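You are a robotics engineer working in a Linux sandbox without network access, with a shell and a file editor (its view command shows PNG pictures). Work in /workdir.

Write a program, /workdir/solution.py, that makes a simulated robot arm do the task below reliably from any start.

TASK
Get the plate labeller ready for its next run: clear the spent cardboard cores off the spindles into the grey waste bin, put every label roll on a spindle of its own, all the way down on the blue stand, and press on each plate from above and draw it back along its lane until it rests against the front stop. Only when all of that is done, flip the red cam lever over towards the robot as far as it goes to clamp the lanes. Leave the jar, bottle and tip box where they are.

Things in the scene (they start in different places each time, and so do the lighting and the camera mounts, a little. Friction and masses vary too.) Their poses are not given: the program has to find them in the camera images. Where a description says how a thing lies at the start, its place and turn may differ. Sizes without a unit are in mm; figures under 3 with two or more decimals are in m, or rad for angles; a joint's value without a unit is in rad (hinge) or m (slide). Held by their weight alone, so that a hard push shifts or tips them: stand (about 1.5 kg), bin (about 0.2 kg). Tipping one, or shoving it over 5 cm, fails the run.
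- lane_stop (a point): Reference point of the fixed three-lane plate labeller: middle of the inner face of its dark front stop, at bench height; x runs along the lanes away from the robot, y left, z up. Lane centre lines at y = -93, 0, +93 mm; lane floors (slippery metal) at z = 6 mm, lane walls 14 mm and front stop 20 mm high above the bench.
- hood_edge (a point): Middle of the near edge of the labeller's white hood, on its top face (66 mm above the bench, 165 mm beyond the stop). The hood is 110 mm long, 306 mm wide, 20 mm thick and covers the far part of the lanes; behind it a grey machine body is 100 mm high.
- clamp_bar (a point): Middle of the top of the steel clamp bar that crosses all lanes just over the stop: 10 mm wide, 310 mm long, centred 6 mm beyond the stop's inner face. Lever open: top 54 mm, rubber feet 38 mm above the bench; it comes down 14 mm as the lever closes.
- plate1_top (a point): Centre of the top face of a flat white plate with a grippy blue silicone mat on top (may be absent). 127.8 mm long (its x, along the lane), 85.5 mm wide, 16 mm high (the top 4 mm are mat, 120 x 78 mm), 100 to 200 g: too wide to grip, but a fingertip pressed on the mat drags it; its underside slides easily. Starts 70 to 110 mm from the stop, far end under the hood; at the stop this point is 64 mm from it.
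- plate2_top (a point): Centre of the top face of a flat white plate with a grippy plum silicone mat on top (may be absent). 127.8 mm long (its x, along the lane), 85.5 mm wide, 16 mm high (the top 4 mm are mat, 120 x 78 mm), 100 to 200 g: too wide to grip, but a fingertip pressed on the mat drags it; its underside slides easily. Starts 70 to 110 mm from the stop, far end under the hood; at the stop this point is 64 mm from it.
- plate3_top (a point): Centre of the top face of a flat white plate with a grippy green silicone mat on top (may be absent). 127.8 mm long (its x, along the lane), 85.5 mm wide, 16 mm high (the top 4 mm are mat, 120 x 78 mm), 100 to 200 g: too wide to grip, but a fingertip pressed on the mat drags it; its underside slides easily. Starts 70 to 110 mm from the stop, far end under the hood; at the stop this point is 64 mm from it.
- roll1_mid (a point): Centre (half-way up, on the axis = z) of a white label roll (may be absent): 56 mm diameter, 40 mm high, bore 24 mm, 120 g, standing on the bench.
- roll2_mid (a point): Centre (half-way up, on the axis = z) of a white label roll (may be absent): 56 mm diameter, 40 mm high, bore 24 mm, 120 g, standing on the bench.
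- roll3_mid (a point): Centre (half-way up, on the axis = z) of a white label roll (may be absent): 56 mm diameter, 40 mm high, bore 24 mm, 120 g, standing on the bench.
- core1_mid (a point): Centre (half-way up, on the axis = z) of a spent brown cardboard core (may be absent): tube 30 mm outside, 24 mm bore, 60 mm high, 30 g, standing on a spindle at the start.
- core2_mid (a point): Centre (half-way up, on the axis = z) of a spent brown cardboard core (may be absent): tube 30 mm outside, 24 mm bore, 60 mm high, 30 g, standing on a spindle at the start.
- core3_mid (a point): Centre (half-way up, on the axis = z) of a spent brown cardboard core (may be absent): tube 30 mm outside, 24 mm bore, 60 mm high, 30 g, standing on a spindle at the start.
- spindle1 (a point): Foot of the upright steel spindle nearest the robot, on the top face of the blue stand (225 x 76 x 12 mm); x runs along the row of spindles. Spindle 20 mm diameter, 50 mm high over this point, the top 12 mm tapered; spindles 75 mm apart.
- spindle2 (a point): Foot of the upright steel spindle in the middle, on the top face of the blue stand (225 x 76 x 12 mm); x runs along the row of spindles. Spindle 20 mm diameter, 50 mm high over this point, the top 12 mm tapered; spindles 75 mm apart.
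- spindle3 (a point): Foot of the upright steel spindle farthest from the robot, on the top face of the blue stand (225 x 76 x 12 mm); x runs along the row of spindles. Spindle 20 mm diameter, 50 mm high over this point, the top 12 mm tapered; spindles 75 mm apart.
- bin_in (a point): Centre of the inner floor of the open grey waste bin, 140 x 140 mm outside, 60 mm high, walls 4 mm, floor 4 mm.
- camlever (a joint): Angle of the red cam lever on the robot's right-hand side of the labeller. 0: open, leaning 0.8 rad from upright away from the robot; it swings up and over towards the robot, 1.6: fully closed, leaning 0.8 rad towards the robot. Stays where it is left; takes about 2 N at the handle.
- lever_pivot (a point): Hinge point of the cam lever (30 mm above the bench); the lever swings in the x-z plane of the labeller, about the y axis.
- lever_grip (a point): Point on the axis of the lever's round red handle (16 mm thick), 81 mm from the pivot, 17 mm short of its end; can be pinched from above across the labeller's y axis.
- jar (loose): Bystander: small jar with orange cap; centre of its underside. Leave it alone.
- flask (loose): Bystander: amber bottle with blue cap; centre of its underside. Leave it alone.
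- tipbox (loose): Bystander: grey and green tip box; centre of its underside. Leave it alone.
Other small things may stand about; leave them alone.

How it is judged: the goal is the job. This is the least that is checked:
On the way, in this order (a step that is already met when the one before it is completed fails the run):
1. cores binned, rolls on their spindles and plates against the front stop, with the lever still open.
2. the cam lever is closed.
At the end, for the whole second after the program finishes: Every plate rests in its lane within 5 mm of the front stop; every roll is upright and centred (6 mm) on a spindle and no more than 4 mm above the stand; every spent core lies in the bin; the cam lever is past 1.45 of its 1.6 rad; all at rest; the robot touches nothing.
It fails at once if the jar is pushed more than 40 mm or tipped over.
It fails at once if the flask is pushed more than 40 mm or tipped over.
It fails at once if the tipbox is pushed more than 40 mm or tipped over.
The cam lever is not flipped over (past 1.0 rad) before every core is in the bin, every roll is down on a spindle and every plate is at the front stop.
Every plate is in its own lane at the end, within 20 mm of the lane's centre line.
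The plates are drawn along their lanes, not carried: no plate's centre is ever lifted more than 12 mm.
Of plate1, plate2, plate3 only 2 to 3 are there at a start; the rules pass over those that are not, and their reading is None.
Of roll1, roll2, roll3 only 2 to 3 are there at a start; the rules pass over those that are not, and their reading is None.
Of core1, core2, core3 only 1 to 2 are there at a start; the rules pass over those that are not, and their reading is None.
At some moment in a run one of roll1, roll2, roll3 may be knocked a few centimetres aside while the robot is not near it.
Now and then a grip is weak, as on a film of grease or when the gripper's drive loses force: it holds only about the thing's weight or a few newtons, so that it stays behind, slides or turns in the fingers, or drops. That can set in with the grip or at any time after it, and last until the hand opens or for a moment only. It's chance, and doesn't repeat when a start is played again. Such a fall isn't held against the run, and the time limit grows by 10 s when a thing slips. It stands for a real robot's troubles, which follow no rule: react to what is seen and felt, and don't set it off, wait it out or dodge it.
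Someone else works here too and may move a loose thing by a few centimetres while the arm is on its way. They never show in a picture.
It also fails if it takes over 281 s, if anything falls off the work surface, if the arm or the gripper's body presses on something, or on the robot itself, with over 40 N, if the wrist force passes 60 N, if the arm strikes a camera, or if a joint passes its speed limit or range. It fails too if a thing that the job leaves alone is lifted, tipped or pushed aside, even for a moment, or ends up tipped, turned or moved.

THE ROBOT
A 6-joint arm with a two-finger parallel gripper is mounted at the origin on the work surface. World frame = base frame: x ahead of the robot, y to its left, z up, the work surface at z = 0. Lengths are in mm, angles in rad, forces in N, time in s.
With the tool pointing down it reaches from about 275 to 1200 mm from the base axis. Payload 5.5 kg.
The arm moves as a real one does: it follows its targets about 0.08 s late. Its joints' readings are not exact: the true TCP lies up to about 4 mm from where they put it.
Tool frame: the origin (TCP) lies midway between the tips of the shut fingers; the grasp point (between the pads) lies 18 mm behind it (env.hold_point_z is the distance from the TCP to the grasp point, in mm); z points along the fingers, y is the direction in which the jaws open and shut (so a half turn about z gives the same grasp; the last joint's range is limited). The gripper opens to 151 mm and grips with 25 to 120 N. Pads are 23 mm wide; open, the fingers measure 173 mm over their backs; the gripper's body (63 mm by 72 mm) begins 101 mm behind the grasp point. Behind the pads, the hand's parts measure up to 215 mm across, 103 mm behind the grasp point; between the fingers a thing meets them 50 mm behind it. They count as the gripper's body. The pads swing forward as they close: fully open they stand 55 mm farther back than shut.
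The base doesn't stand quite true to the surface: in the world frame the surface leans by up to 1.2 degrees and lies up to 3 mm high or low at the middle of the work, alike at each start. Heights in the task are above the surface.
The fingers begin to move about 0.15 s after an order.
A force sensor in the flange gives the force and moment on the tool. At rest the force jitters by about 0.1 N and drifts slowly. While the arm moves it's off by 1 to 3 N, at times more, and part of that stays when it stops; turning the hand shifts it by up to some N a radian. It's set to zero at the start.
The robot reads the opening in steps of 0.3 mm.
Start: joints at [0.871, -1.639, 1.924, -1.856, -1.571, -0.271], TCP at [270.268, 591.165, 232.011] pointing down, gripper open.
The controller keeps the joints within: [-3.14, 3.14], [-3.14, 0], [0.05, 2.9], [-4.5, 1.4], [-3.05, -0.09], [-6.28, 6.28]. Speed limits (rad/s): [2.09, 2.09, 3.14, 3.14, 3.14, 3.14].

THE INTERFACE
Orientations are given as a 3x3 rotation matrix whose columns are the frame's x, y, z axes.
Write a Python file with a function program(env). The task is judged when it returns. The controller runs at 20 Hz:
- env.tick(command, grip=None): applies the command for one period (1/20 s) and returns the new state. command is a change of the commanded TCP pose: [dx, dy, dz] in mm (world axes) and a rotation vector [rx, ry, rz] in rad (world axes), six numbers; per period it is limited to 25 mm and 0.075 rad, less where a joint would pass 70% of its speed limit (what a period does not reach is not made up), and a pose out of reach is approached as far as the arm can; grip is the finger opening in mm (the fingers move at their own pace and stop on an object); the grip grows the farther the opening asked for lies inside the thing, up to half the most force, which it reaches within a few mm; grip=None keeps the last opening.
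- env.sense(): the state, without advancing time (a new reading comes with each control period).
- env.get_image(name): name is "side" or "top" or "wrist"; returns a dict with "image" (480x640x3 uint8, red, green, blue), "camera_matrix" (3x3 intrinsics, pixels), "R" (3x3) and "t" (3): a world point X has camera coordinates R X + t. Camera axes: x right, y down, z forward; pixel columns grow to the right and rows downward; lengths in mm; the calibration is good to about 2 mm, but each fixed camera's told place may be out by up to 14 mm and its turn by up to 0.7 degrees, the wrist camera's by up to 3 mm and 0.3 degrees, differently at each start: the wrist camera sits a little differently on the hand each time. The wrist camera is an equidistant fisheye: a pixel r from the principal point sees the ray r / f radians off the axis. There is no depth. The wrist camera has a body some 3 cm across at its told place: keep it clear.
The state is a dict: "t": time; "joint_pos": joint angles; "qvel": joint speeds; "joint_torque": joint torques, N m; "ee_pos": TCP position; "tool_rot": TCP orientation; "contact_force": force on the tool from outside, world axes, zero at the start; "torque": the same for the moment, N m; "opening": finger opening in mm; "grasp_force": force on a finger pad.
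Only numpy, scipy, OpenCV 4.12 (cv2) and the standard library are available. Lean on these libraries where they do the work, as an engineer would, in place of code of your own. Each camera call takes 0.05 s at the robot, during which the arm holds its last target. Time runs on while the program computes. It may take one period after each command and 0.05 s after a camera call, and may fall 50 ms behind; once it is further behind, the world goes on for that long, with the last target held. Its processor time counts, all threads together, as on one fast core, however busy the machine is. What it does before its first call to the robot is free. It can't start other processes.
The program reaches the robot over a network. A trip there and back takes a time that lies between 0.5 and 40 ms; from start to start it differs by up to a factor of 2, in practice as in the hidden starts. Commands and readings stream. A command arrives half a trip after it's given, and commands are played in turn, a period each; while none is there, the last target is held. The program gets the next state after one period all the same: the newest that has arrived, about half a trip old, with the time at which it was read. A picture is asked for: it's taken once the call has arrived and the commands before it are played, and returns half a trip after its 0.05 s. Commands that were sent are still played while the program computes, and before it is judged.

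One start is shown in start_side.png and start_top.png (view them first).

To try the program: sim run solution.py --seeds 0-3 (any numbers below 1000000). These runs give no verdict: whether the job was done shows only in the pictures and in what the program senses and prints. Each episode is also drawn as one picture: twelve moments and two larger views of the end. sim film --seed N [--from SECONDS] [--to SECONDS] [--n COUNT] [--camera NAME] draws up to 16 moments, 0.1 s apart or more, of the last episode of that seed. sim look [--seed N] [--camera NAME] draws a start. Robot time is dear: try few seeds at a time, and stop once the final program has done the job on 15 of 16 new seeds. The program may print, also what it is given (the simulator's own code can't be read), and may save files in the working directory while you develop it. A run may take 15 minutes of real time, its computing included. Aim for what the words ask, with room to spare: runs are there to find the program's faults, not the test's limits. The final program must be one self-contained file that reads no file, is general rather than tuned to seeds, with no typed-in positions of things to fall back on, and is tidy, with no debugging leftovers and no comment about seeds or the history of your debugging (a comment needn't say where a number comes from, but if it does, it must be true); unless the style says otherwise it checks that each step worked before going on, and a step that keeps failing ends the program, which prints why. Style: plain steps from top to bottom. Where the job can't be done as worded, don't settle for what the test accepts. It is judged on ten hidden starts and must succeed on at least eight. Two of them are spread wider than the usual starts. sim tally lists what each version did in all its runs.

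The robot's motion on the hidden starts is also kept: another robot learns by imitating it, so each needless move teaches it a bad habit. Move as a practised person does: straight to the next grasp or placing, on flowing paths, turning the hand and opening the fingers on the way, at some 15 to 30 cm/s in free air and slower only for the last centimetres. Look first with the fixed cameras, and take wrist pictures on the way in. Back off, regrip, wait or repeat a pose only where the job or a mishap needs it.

View /workdir/start_side.png

View /workdir/start_top.png

```bash
cd /workdir; ls -la; sim --help; sim run --help; sim look --help; sim film --help; nproc; python3 -c "import sys, numpy, scipy, cv2; print(sys.version, numpy.__version__, scipy.__version__, cv2.__version__)"
```

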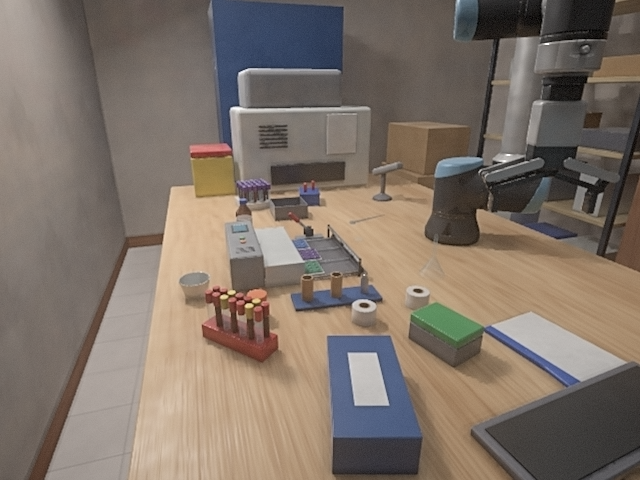

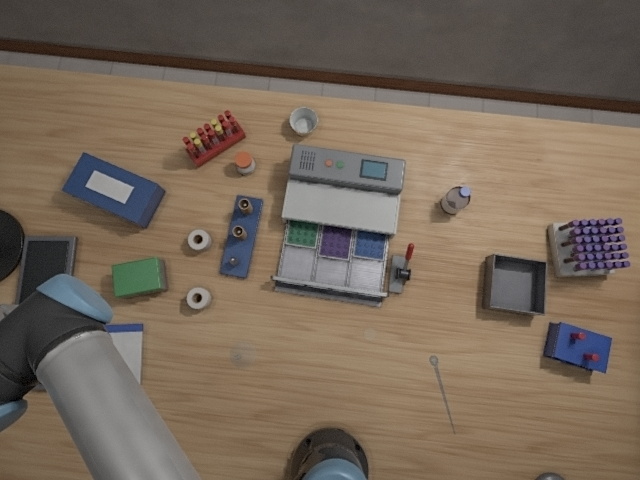

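```text
total 796
drwxr-xr-x  3 agent agent   4096 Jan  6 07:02 .
drwxr-xr-x 23 root  root    4096 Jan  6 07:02 ..
drwxr-xr-x  2 agent agent   4096 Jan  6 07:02 pics
-rw-r--r--  1 agent agent 416743 Jan  1  1970 start_side.png
-rw-r--r--  1 agent agent 384845 Jan  1  1970 start_top.png
usage: sim [-h] {run,look,film,tally} ...

positional arguments:
  {run,look,film,tally}

options:
  -h, --help            show this help message and exit
usage: sim run [-h] [--seeds SEEDS] [--film] program

positional arguments:
  program

options:
  -h, --help     show this help message and exit
  --seeds SEEDS
  --film
usage: sim look [-h] [--seed SEED] [--camera CAMERA]

options:
  -h, --help       show this help message and exit
  --seed SEED
  --camera CAMERA
usage: sim film [-h] [--seed SEED] [--from START] [--to STOP] [--n N]
                [--camera CAMERA]

options:
  -h, --help       show this help message and exit
  --seed SEED
  --from START
  --to STOP
  --n N
  --camera CAMERA
4
3.13.15 (main, Aug  5 2026, 12:25:43) [GCC 15.3.0] 2.3.5 1.16.1 4.12.0
```

```bash
cd /workdir; for s in 0 1 2 3 4 5; do sim look --seed $s --camera top; done; sim look --seed 0 --camera wrist; sim look --seed 0; ls -la pics; sim tally
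```

```text
picture: /workdir/pics/look_1.png
picture: /workdir/pics/look_2.png
picture: /workdir/pics/look_3.png
picture: /workdir/pics/look_4.png
picture: /workdir/pics/look_5.png
picture: /workdir/pics/look_6.png
picture: /workdir/pics/look_7.png
picture: /workdir/pics/look_8.png
total 3044
drwxr-xr-x 2 agent agent   4096 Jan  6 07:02 .
drwxr-xr-x 3 agent agent   4096 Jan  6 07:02 ..
-rw-r--r-- 1 agent agent 371209 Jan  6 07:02 look_1.png
-rw-r--r-- 1 agent agent 375928 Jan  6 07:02 look_2.png
-rw-r--r-- 1 agent agent 383562 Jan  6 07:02 look_3.png
-rw-r--r-- 1 agent agent 379570 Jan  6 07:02 look_4.png
-rw-r--r-- 1 agent agent 387190 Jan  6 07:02 look_5.png
-rw-r--r-- 1 agent agent 387719 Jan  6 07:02 look_6.png
-rw-r--r-- 1 agent agent 390278 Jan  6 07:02 look_7.png
-rw-r--r-- 1 agent agent 419953 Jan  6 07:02 look_8.png
no runs yet
```

```bash
cd /workdir; for s in 6 7 8 9 10 11; do sim look --seed $s --camera top; done; python3 -c "
import cv2,numpy as np
r=lambda i:cv2.imread(f'pics/look_{i}.png')
print(r(1).shape,r(7).shape,r(8).shape)
cv2.imwrite('m1.png',np.vstack([np.hstack([r(1),r(2),r(3)]),np.hstack([r(4),r(5),r(6)])]))
cv2.imwrite('m2.png',np.vstack([np.hstack([r(9),r(10),r(11)]),np.hstack([r(12),r(13),r(14)])]))
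"
```

View /workdir/m1.png

View /workdir/m2.png

View /workdir/pics/look_7.png

```text
picture: /workdir/pics/look_9.png
picture: /workdir/pics/look_10.png
picture: /workdir/pics/look_11.png
picture: /workdir/pics/look_12.png
picture: /workdir/pics/look_13.png
picture: /workdir/pics/look_14.png
(480, 640, 3) (480, 640, 3) (480, 640, 3)
```

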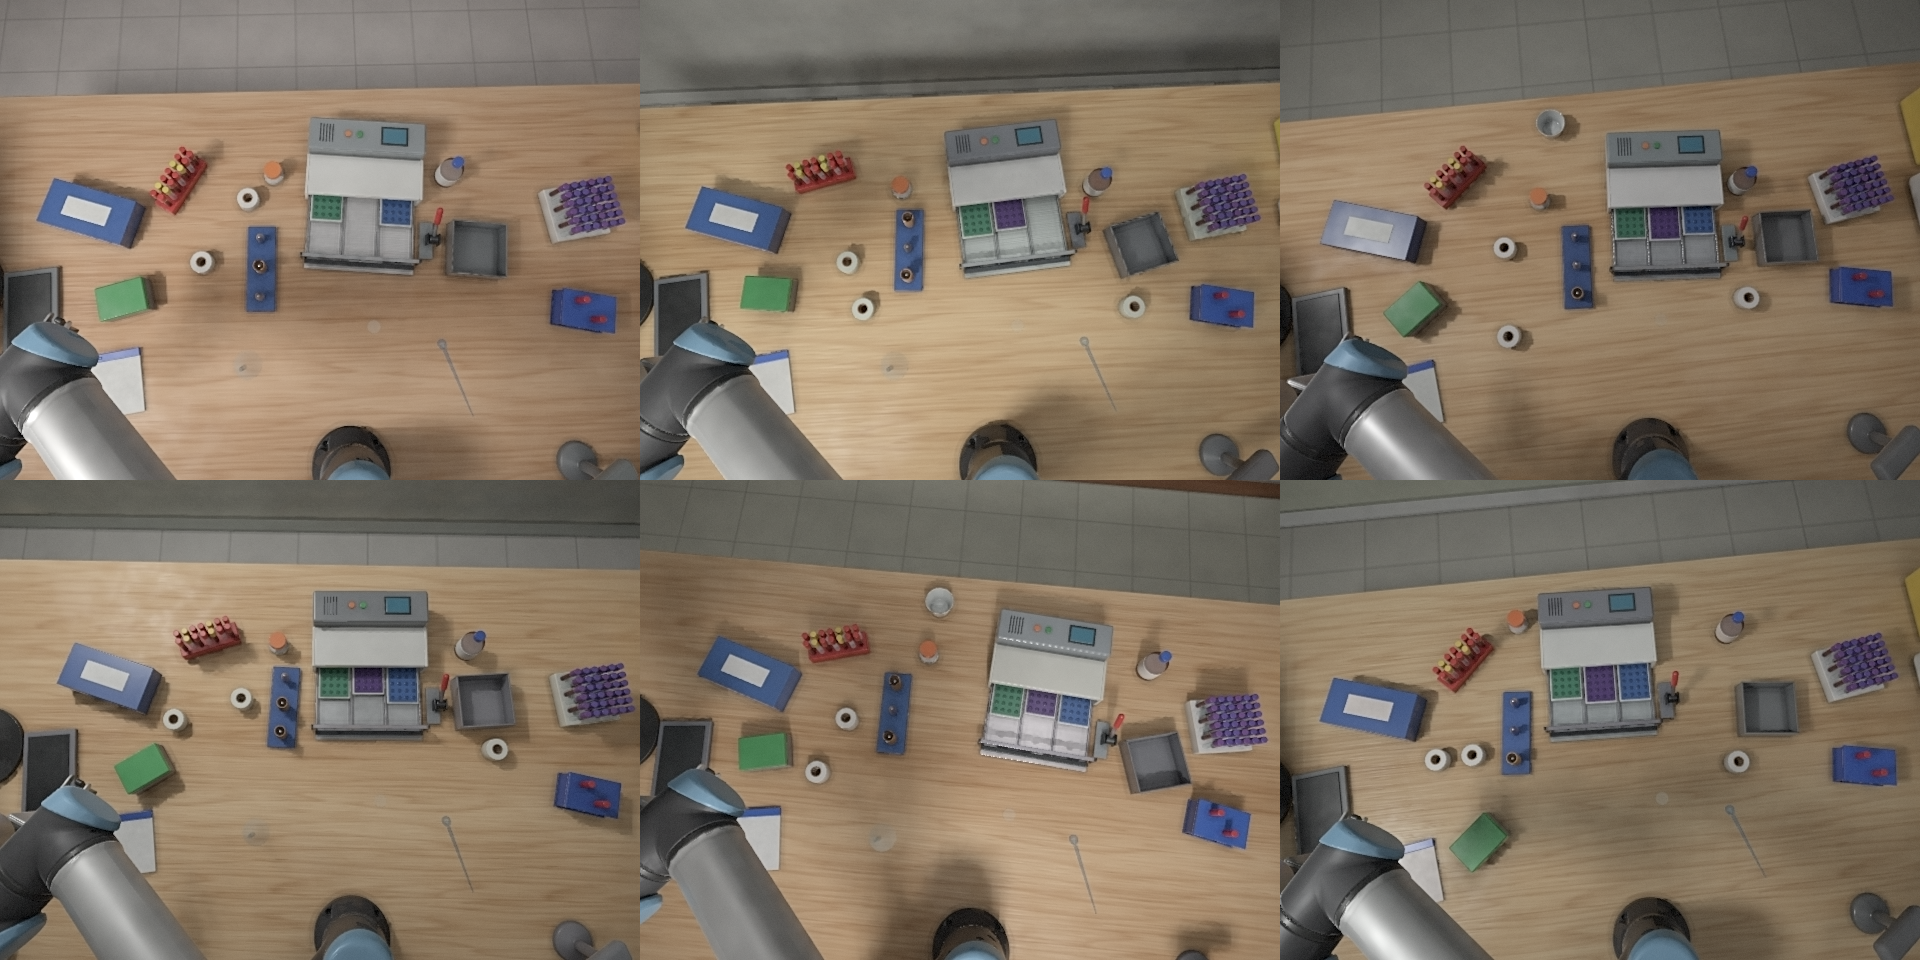

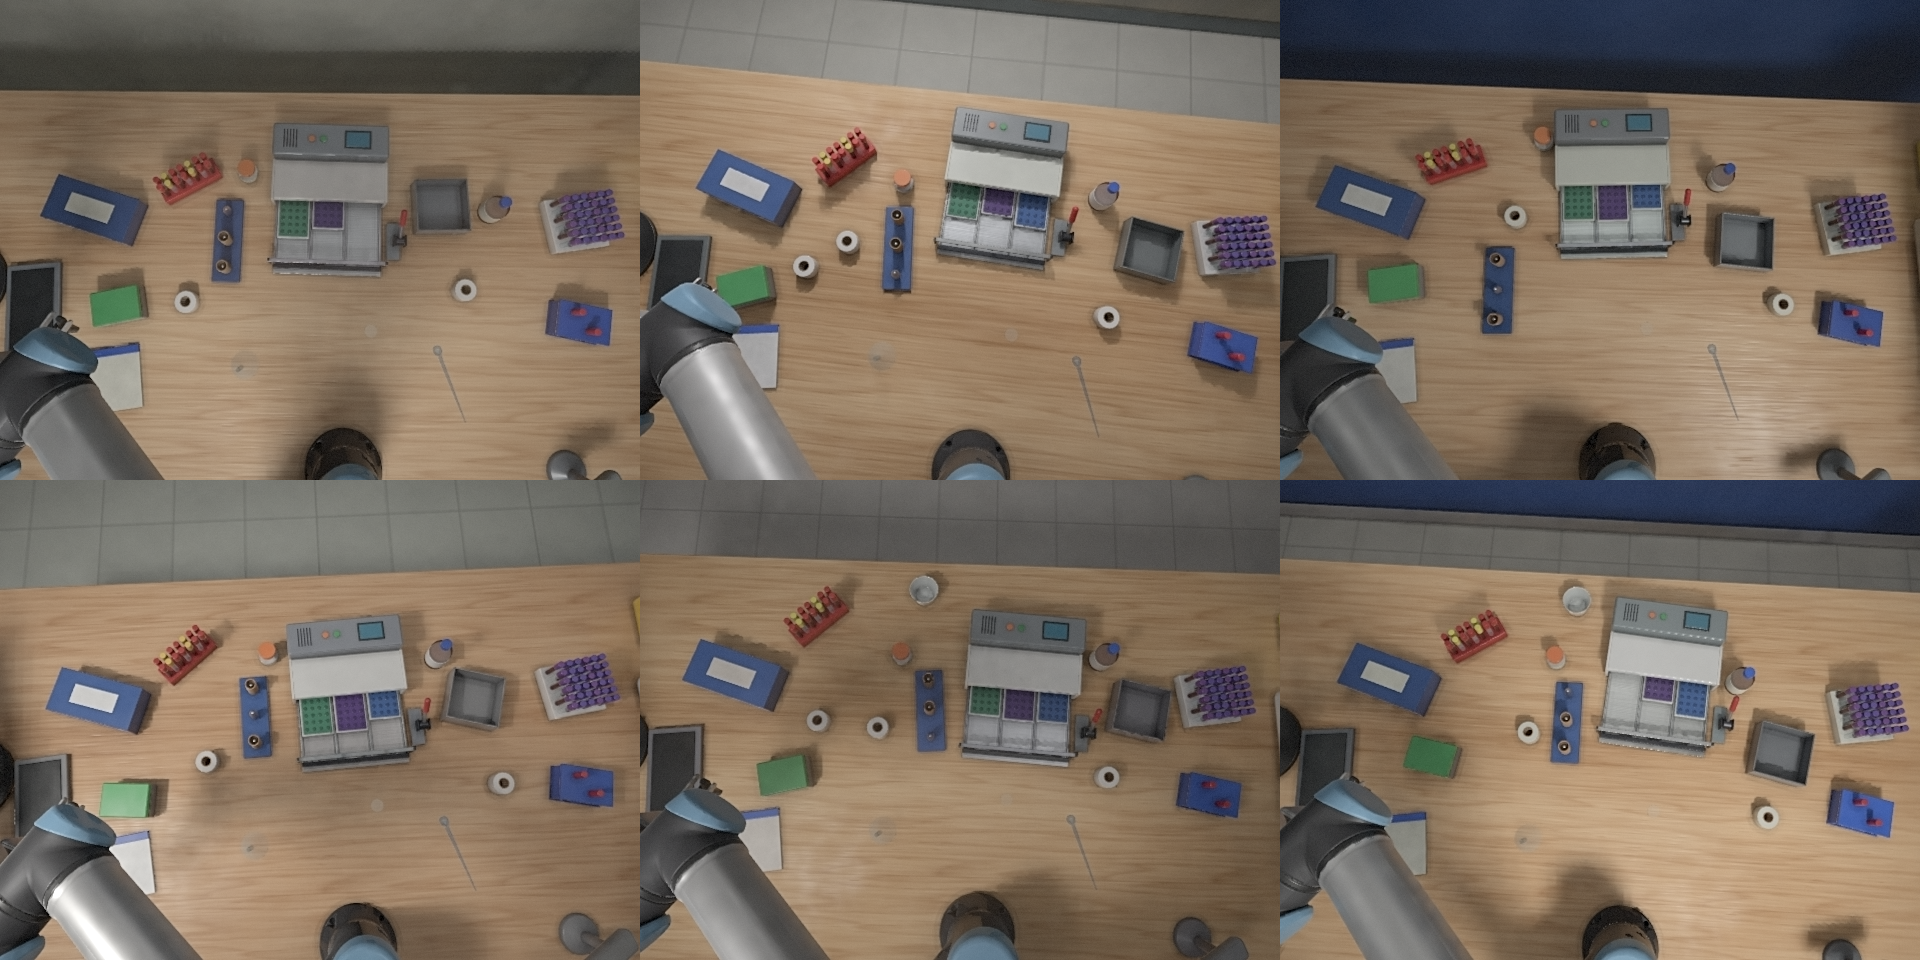

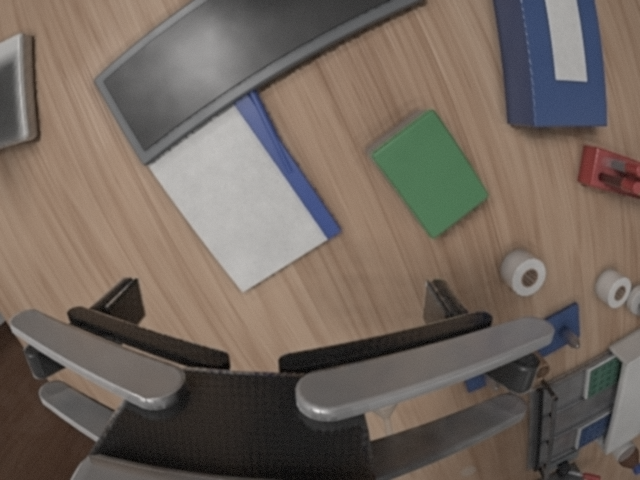

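```bash
cd /workdir; mkdir -p data; cat > probe0.py <<'E'
import numpy as np, pickle, os, time
def program(env):
    np.set_printoptions(precision=4,suppress=True)
    s=env.sense()
    d={n:env.get_image(n) for n in ('top','side','wrist')}
    d['s']=s
    print(s, env.hold_point_z, [a for a in dir(env) if not a.startswith('_')])
    for n in ('top','side','wrist'):
        c=d[n]; print(n,list(c),c['camera_matrix'],c['R'],-np.array(c['R']).T@c['t'])
    c=d['wrist'];Rt=np.array(s['tool_rot'])
    print('cam in tool',Rt.T@np.array(c['R']).T,Rt.T@(-np.array(c['R']).T@c['t']-s['ee_pos']))
    pickle.dump(d,open(f'/workdir/data/start_{time.time_ns()}.pkl','wb'))
E
sim run probe0.py --seeds 0-1; ls data pics
```

```text
seed 0: ran (1.56 s)
  peaks (forces smoothed over 0.04 s; joint_speed as a share of its limit): {'wrist_N': 0.03, 'joint_speed': 0.0}
  printed:
    {'t': 0.0, 'joint_pos': array([ 0.871 , -1.6387,  1.9242, -1.8563, -1.5708, -0.271 ]), 'qvel': array([ 0.0018, -0.0008, -0.003 , -0.0012, -0.0015, -0.0005]), 'joint_torque': array([ -0.5248, -40.6575, -47.1081,  -4.518 ,  -0.0424,   0.0043]), 'ee_pos': array([270.2659, 591.1503, 231.9992]), 'tool_rot': array([[ 0.4158,  0.9095, -0.    ],
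           [ 0.9095, -0.4158, -0.    ],
           [-0.    , -0.    , -1.    ]]), 'contact_force': array([0., 0., 0.]), 'torque': array([-0.0001, -0.001 ,  0.0006]), 'grasp_force': 0.0, 'opening': 150.91199999999998} 18.0 ['PlanningError', 'get_image', 'hold_point_z', 'sense', 'tick']
    top ['image', 'camera_matrix', 'R', 't'] [[454.5095   0.     313.7678]
     [  0.     454.5095 227.2611]
     [  0.       0.       1.    ]] [[-0.0315 -0.9994 -0.0124]
     [-0.9805  0.0333 -0.1935]
     [ 0.1938  0.0061 -0.981 ]] [ 367.152    68.763  1205.7162]
    side ['image', 'camera_matrix', 'R', 't'] [[386.335    0.     310.1227]
     [  0.     386.335  235.0128]
     [  0.       0.       1.    ]] [[-0.9657  0.257   0.0376]
     [ 0.0573  0.3521 -0.9342]
     [-0.2534 -0.9    -0.3547]] [ 878.9224 1108.6559  481.3575]
    wrist ['image', 'camera_matrix', 'R', 't'] [[371.6483   0.     322.2966]
     [  0.     371.6483 242.0356]
     [  0.       0.       1.    ]] [[ 0.909  -0.4168 -0.0002]
     [-0.3951 -0.8619  0.318 ]
     [-0.1328 -0.289  -0.9481]] [328.0568 658.4829 455.6144]
    cam in tool [[-0.0011 -0.9481 -0.318 ]
     [ 1.     -0.001  -0.0006]
     [ 0.0002 -0.318   0.9481]] [  85.2605   24.5649 -223.6166]
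seed 1: ran (1.52 s)
  peaks (forces smoothed over 0.04 s; joint_speed as a share of its limit): {'wrist_N': 0.03, 'joint_speed': 0.0}
  printed:
    {'t': 0.0, 'joint_pos': array([ 0.871 , -1.6387,  1.9242, -1.8563, -1.5708, -0.271 ]), 'qvel': array([-0.0002,  0.0007, -0.0026, -0.0001,  0.0042,  0.0021]), 'joint_torque': array([ -0.5224, -40.6719, -47.1026,  -4.5163,  -0.0302,   0.0101]), 'ee_pos': array([270.2676, 591.1689, 232.0061]), 'tool_rot': array([[ 0.4158,  0.9095,  0.    ],
           [ 0.9095, -0.4158,  0.    ],
           [ 0.    ,  0.    , -1.    ]]), 'contact_force': array([0., 0., 0.]), 'torque': array([0.0115, 0.0076, 0.0043]), 'grasp_force': 0.0, 'opening': 150.91199999999998} 18.0 ['PlanningError', 'get_image', 'hold_point_z', 'sense', 'tick']
    top ['image', 'camera_matrix', 'R', 't'] [[454.5095   0.     313.7678]
     [  0.     454.5095 227.2611]
     [  0.       0.       1.    ]] [[-0.0402 -0.9989 -0.0242]
     [-0.9785  0.0443 -0.2015]
     [ 0.2023  0.0156 -0.9792]] [ 339.9011   82.2078 1220.8312]
    side ['image', 'camera_matrix', 'R', 't'] [[386.335    0.     310.1227]
     [  0.     386.335  235.0128]
     [  0.       0.       1.    ]] [[-0.9602  0.2792 -0.0066]
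     [ 0.1066  0.3445 -0.9327]
     [-0.2581 -0.8963 -0.3605]] [ 878.8671 1122.0002  496.8715]
    wrist ['image', 'camera_matrix', 'R', 't'] [[371.6483   0.     322.2966]
     [  0.     371.6483 242.0356]
     [  0.       0.       1.    ]] [[ 0.909  -0.4168 -0.0002]
     [-0.3951 -0.8619  0.318 ]
     [-0.1328 -0.289  -0.9481]] [328.0577 658.4822 455.6128]
    cam in tool [[-0.0011 -0.9481 -0.318 ]
     [ 1.     -0.001  -0.0006]
     [ 0.0002 -0.318   0.9481]] [  85.2482   24.5706 -223.6063]
2 run
data:
start_1799219025808838178.pkl
start_1799219025950095464.pkl

pics:
look_1.png
look_10.png
look_11.png
look_12.png
look_13.png
look_14.png
look_2.png
look_3.png
look_4.png
look_5.png
look_6.png
look_7.png
look_8.png
look_9.png
```

```bash
cd /workdir; python3 -c "
import cv2,numpy as np,pickle,glob
d=pickle.load(open(sorted(glob.glob('data/start*'))[1],'rb'))
im=d['top']['image'][:,:,::-1]
cv2.imwrite('m1.png',cv2.resize(im[100:420,160:560],None,fx=4,fy=4,interpolation=cv2.INTER_CUBIC))
im=d['side']['image'][:,:,::-1]
cv2.imwrite('m2.png',cv2.resize(im[60:380,200:640],None,fx=3.5,fy=3.5,interpolation=cv2.INTER_CUBIC))
"
```

View /workdir/m1.png

View /workdir/m2.png

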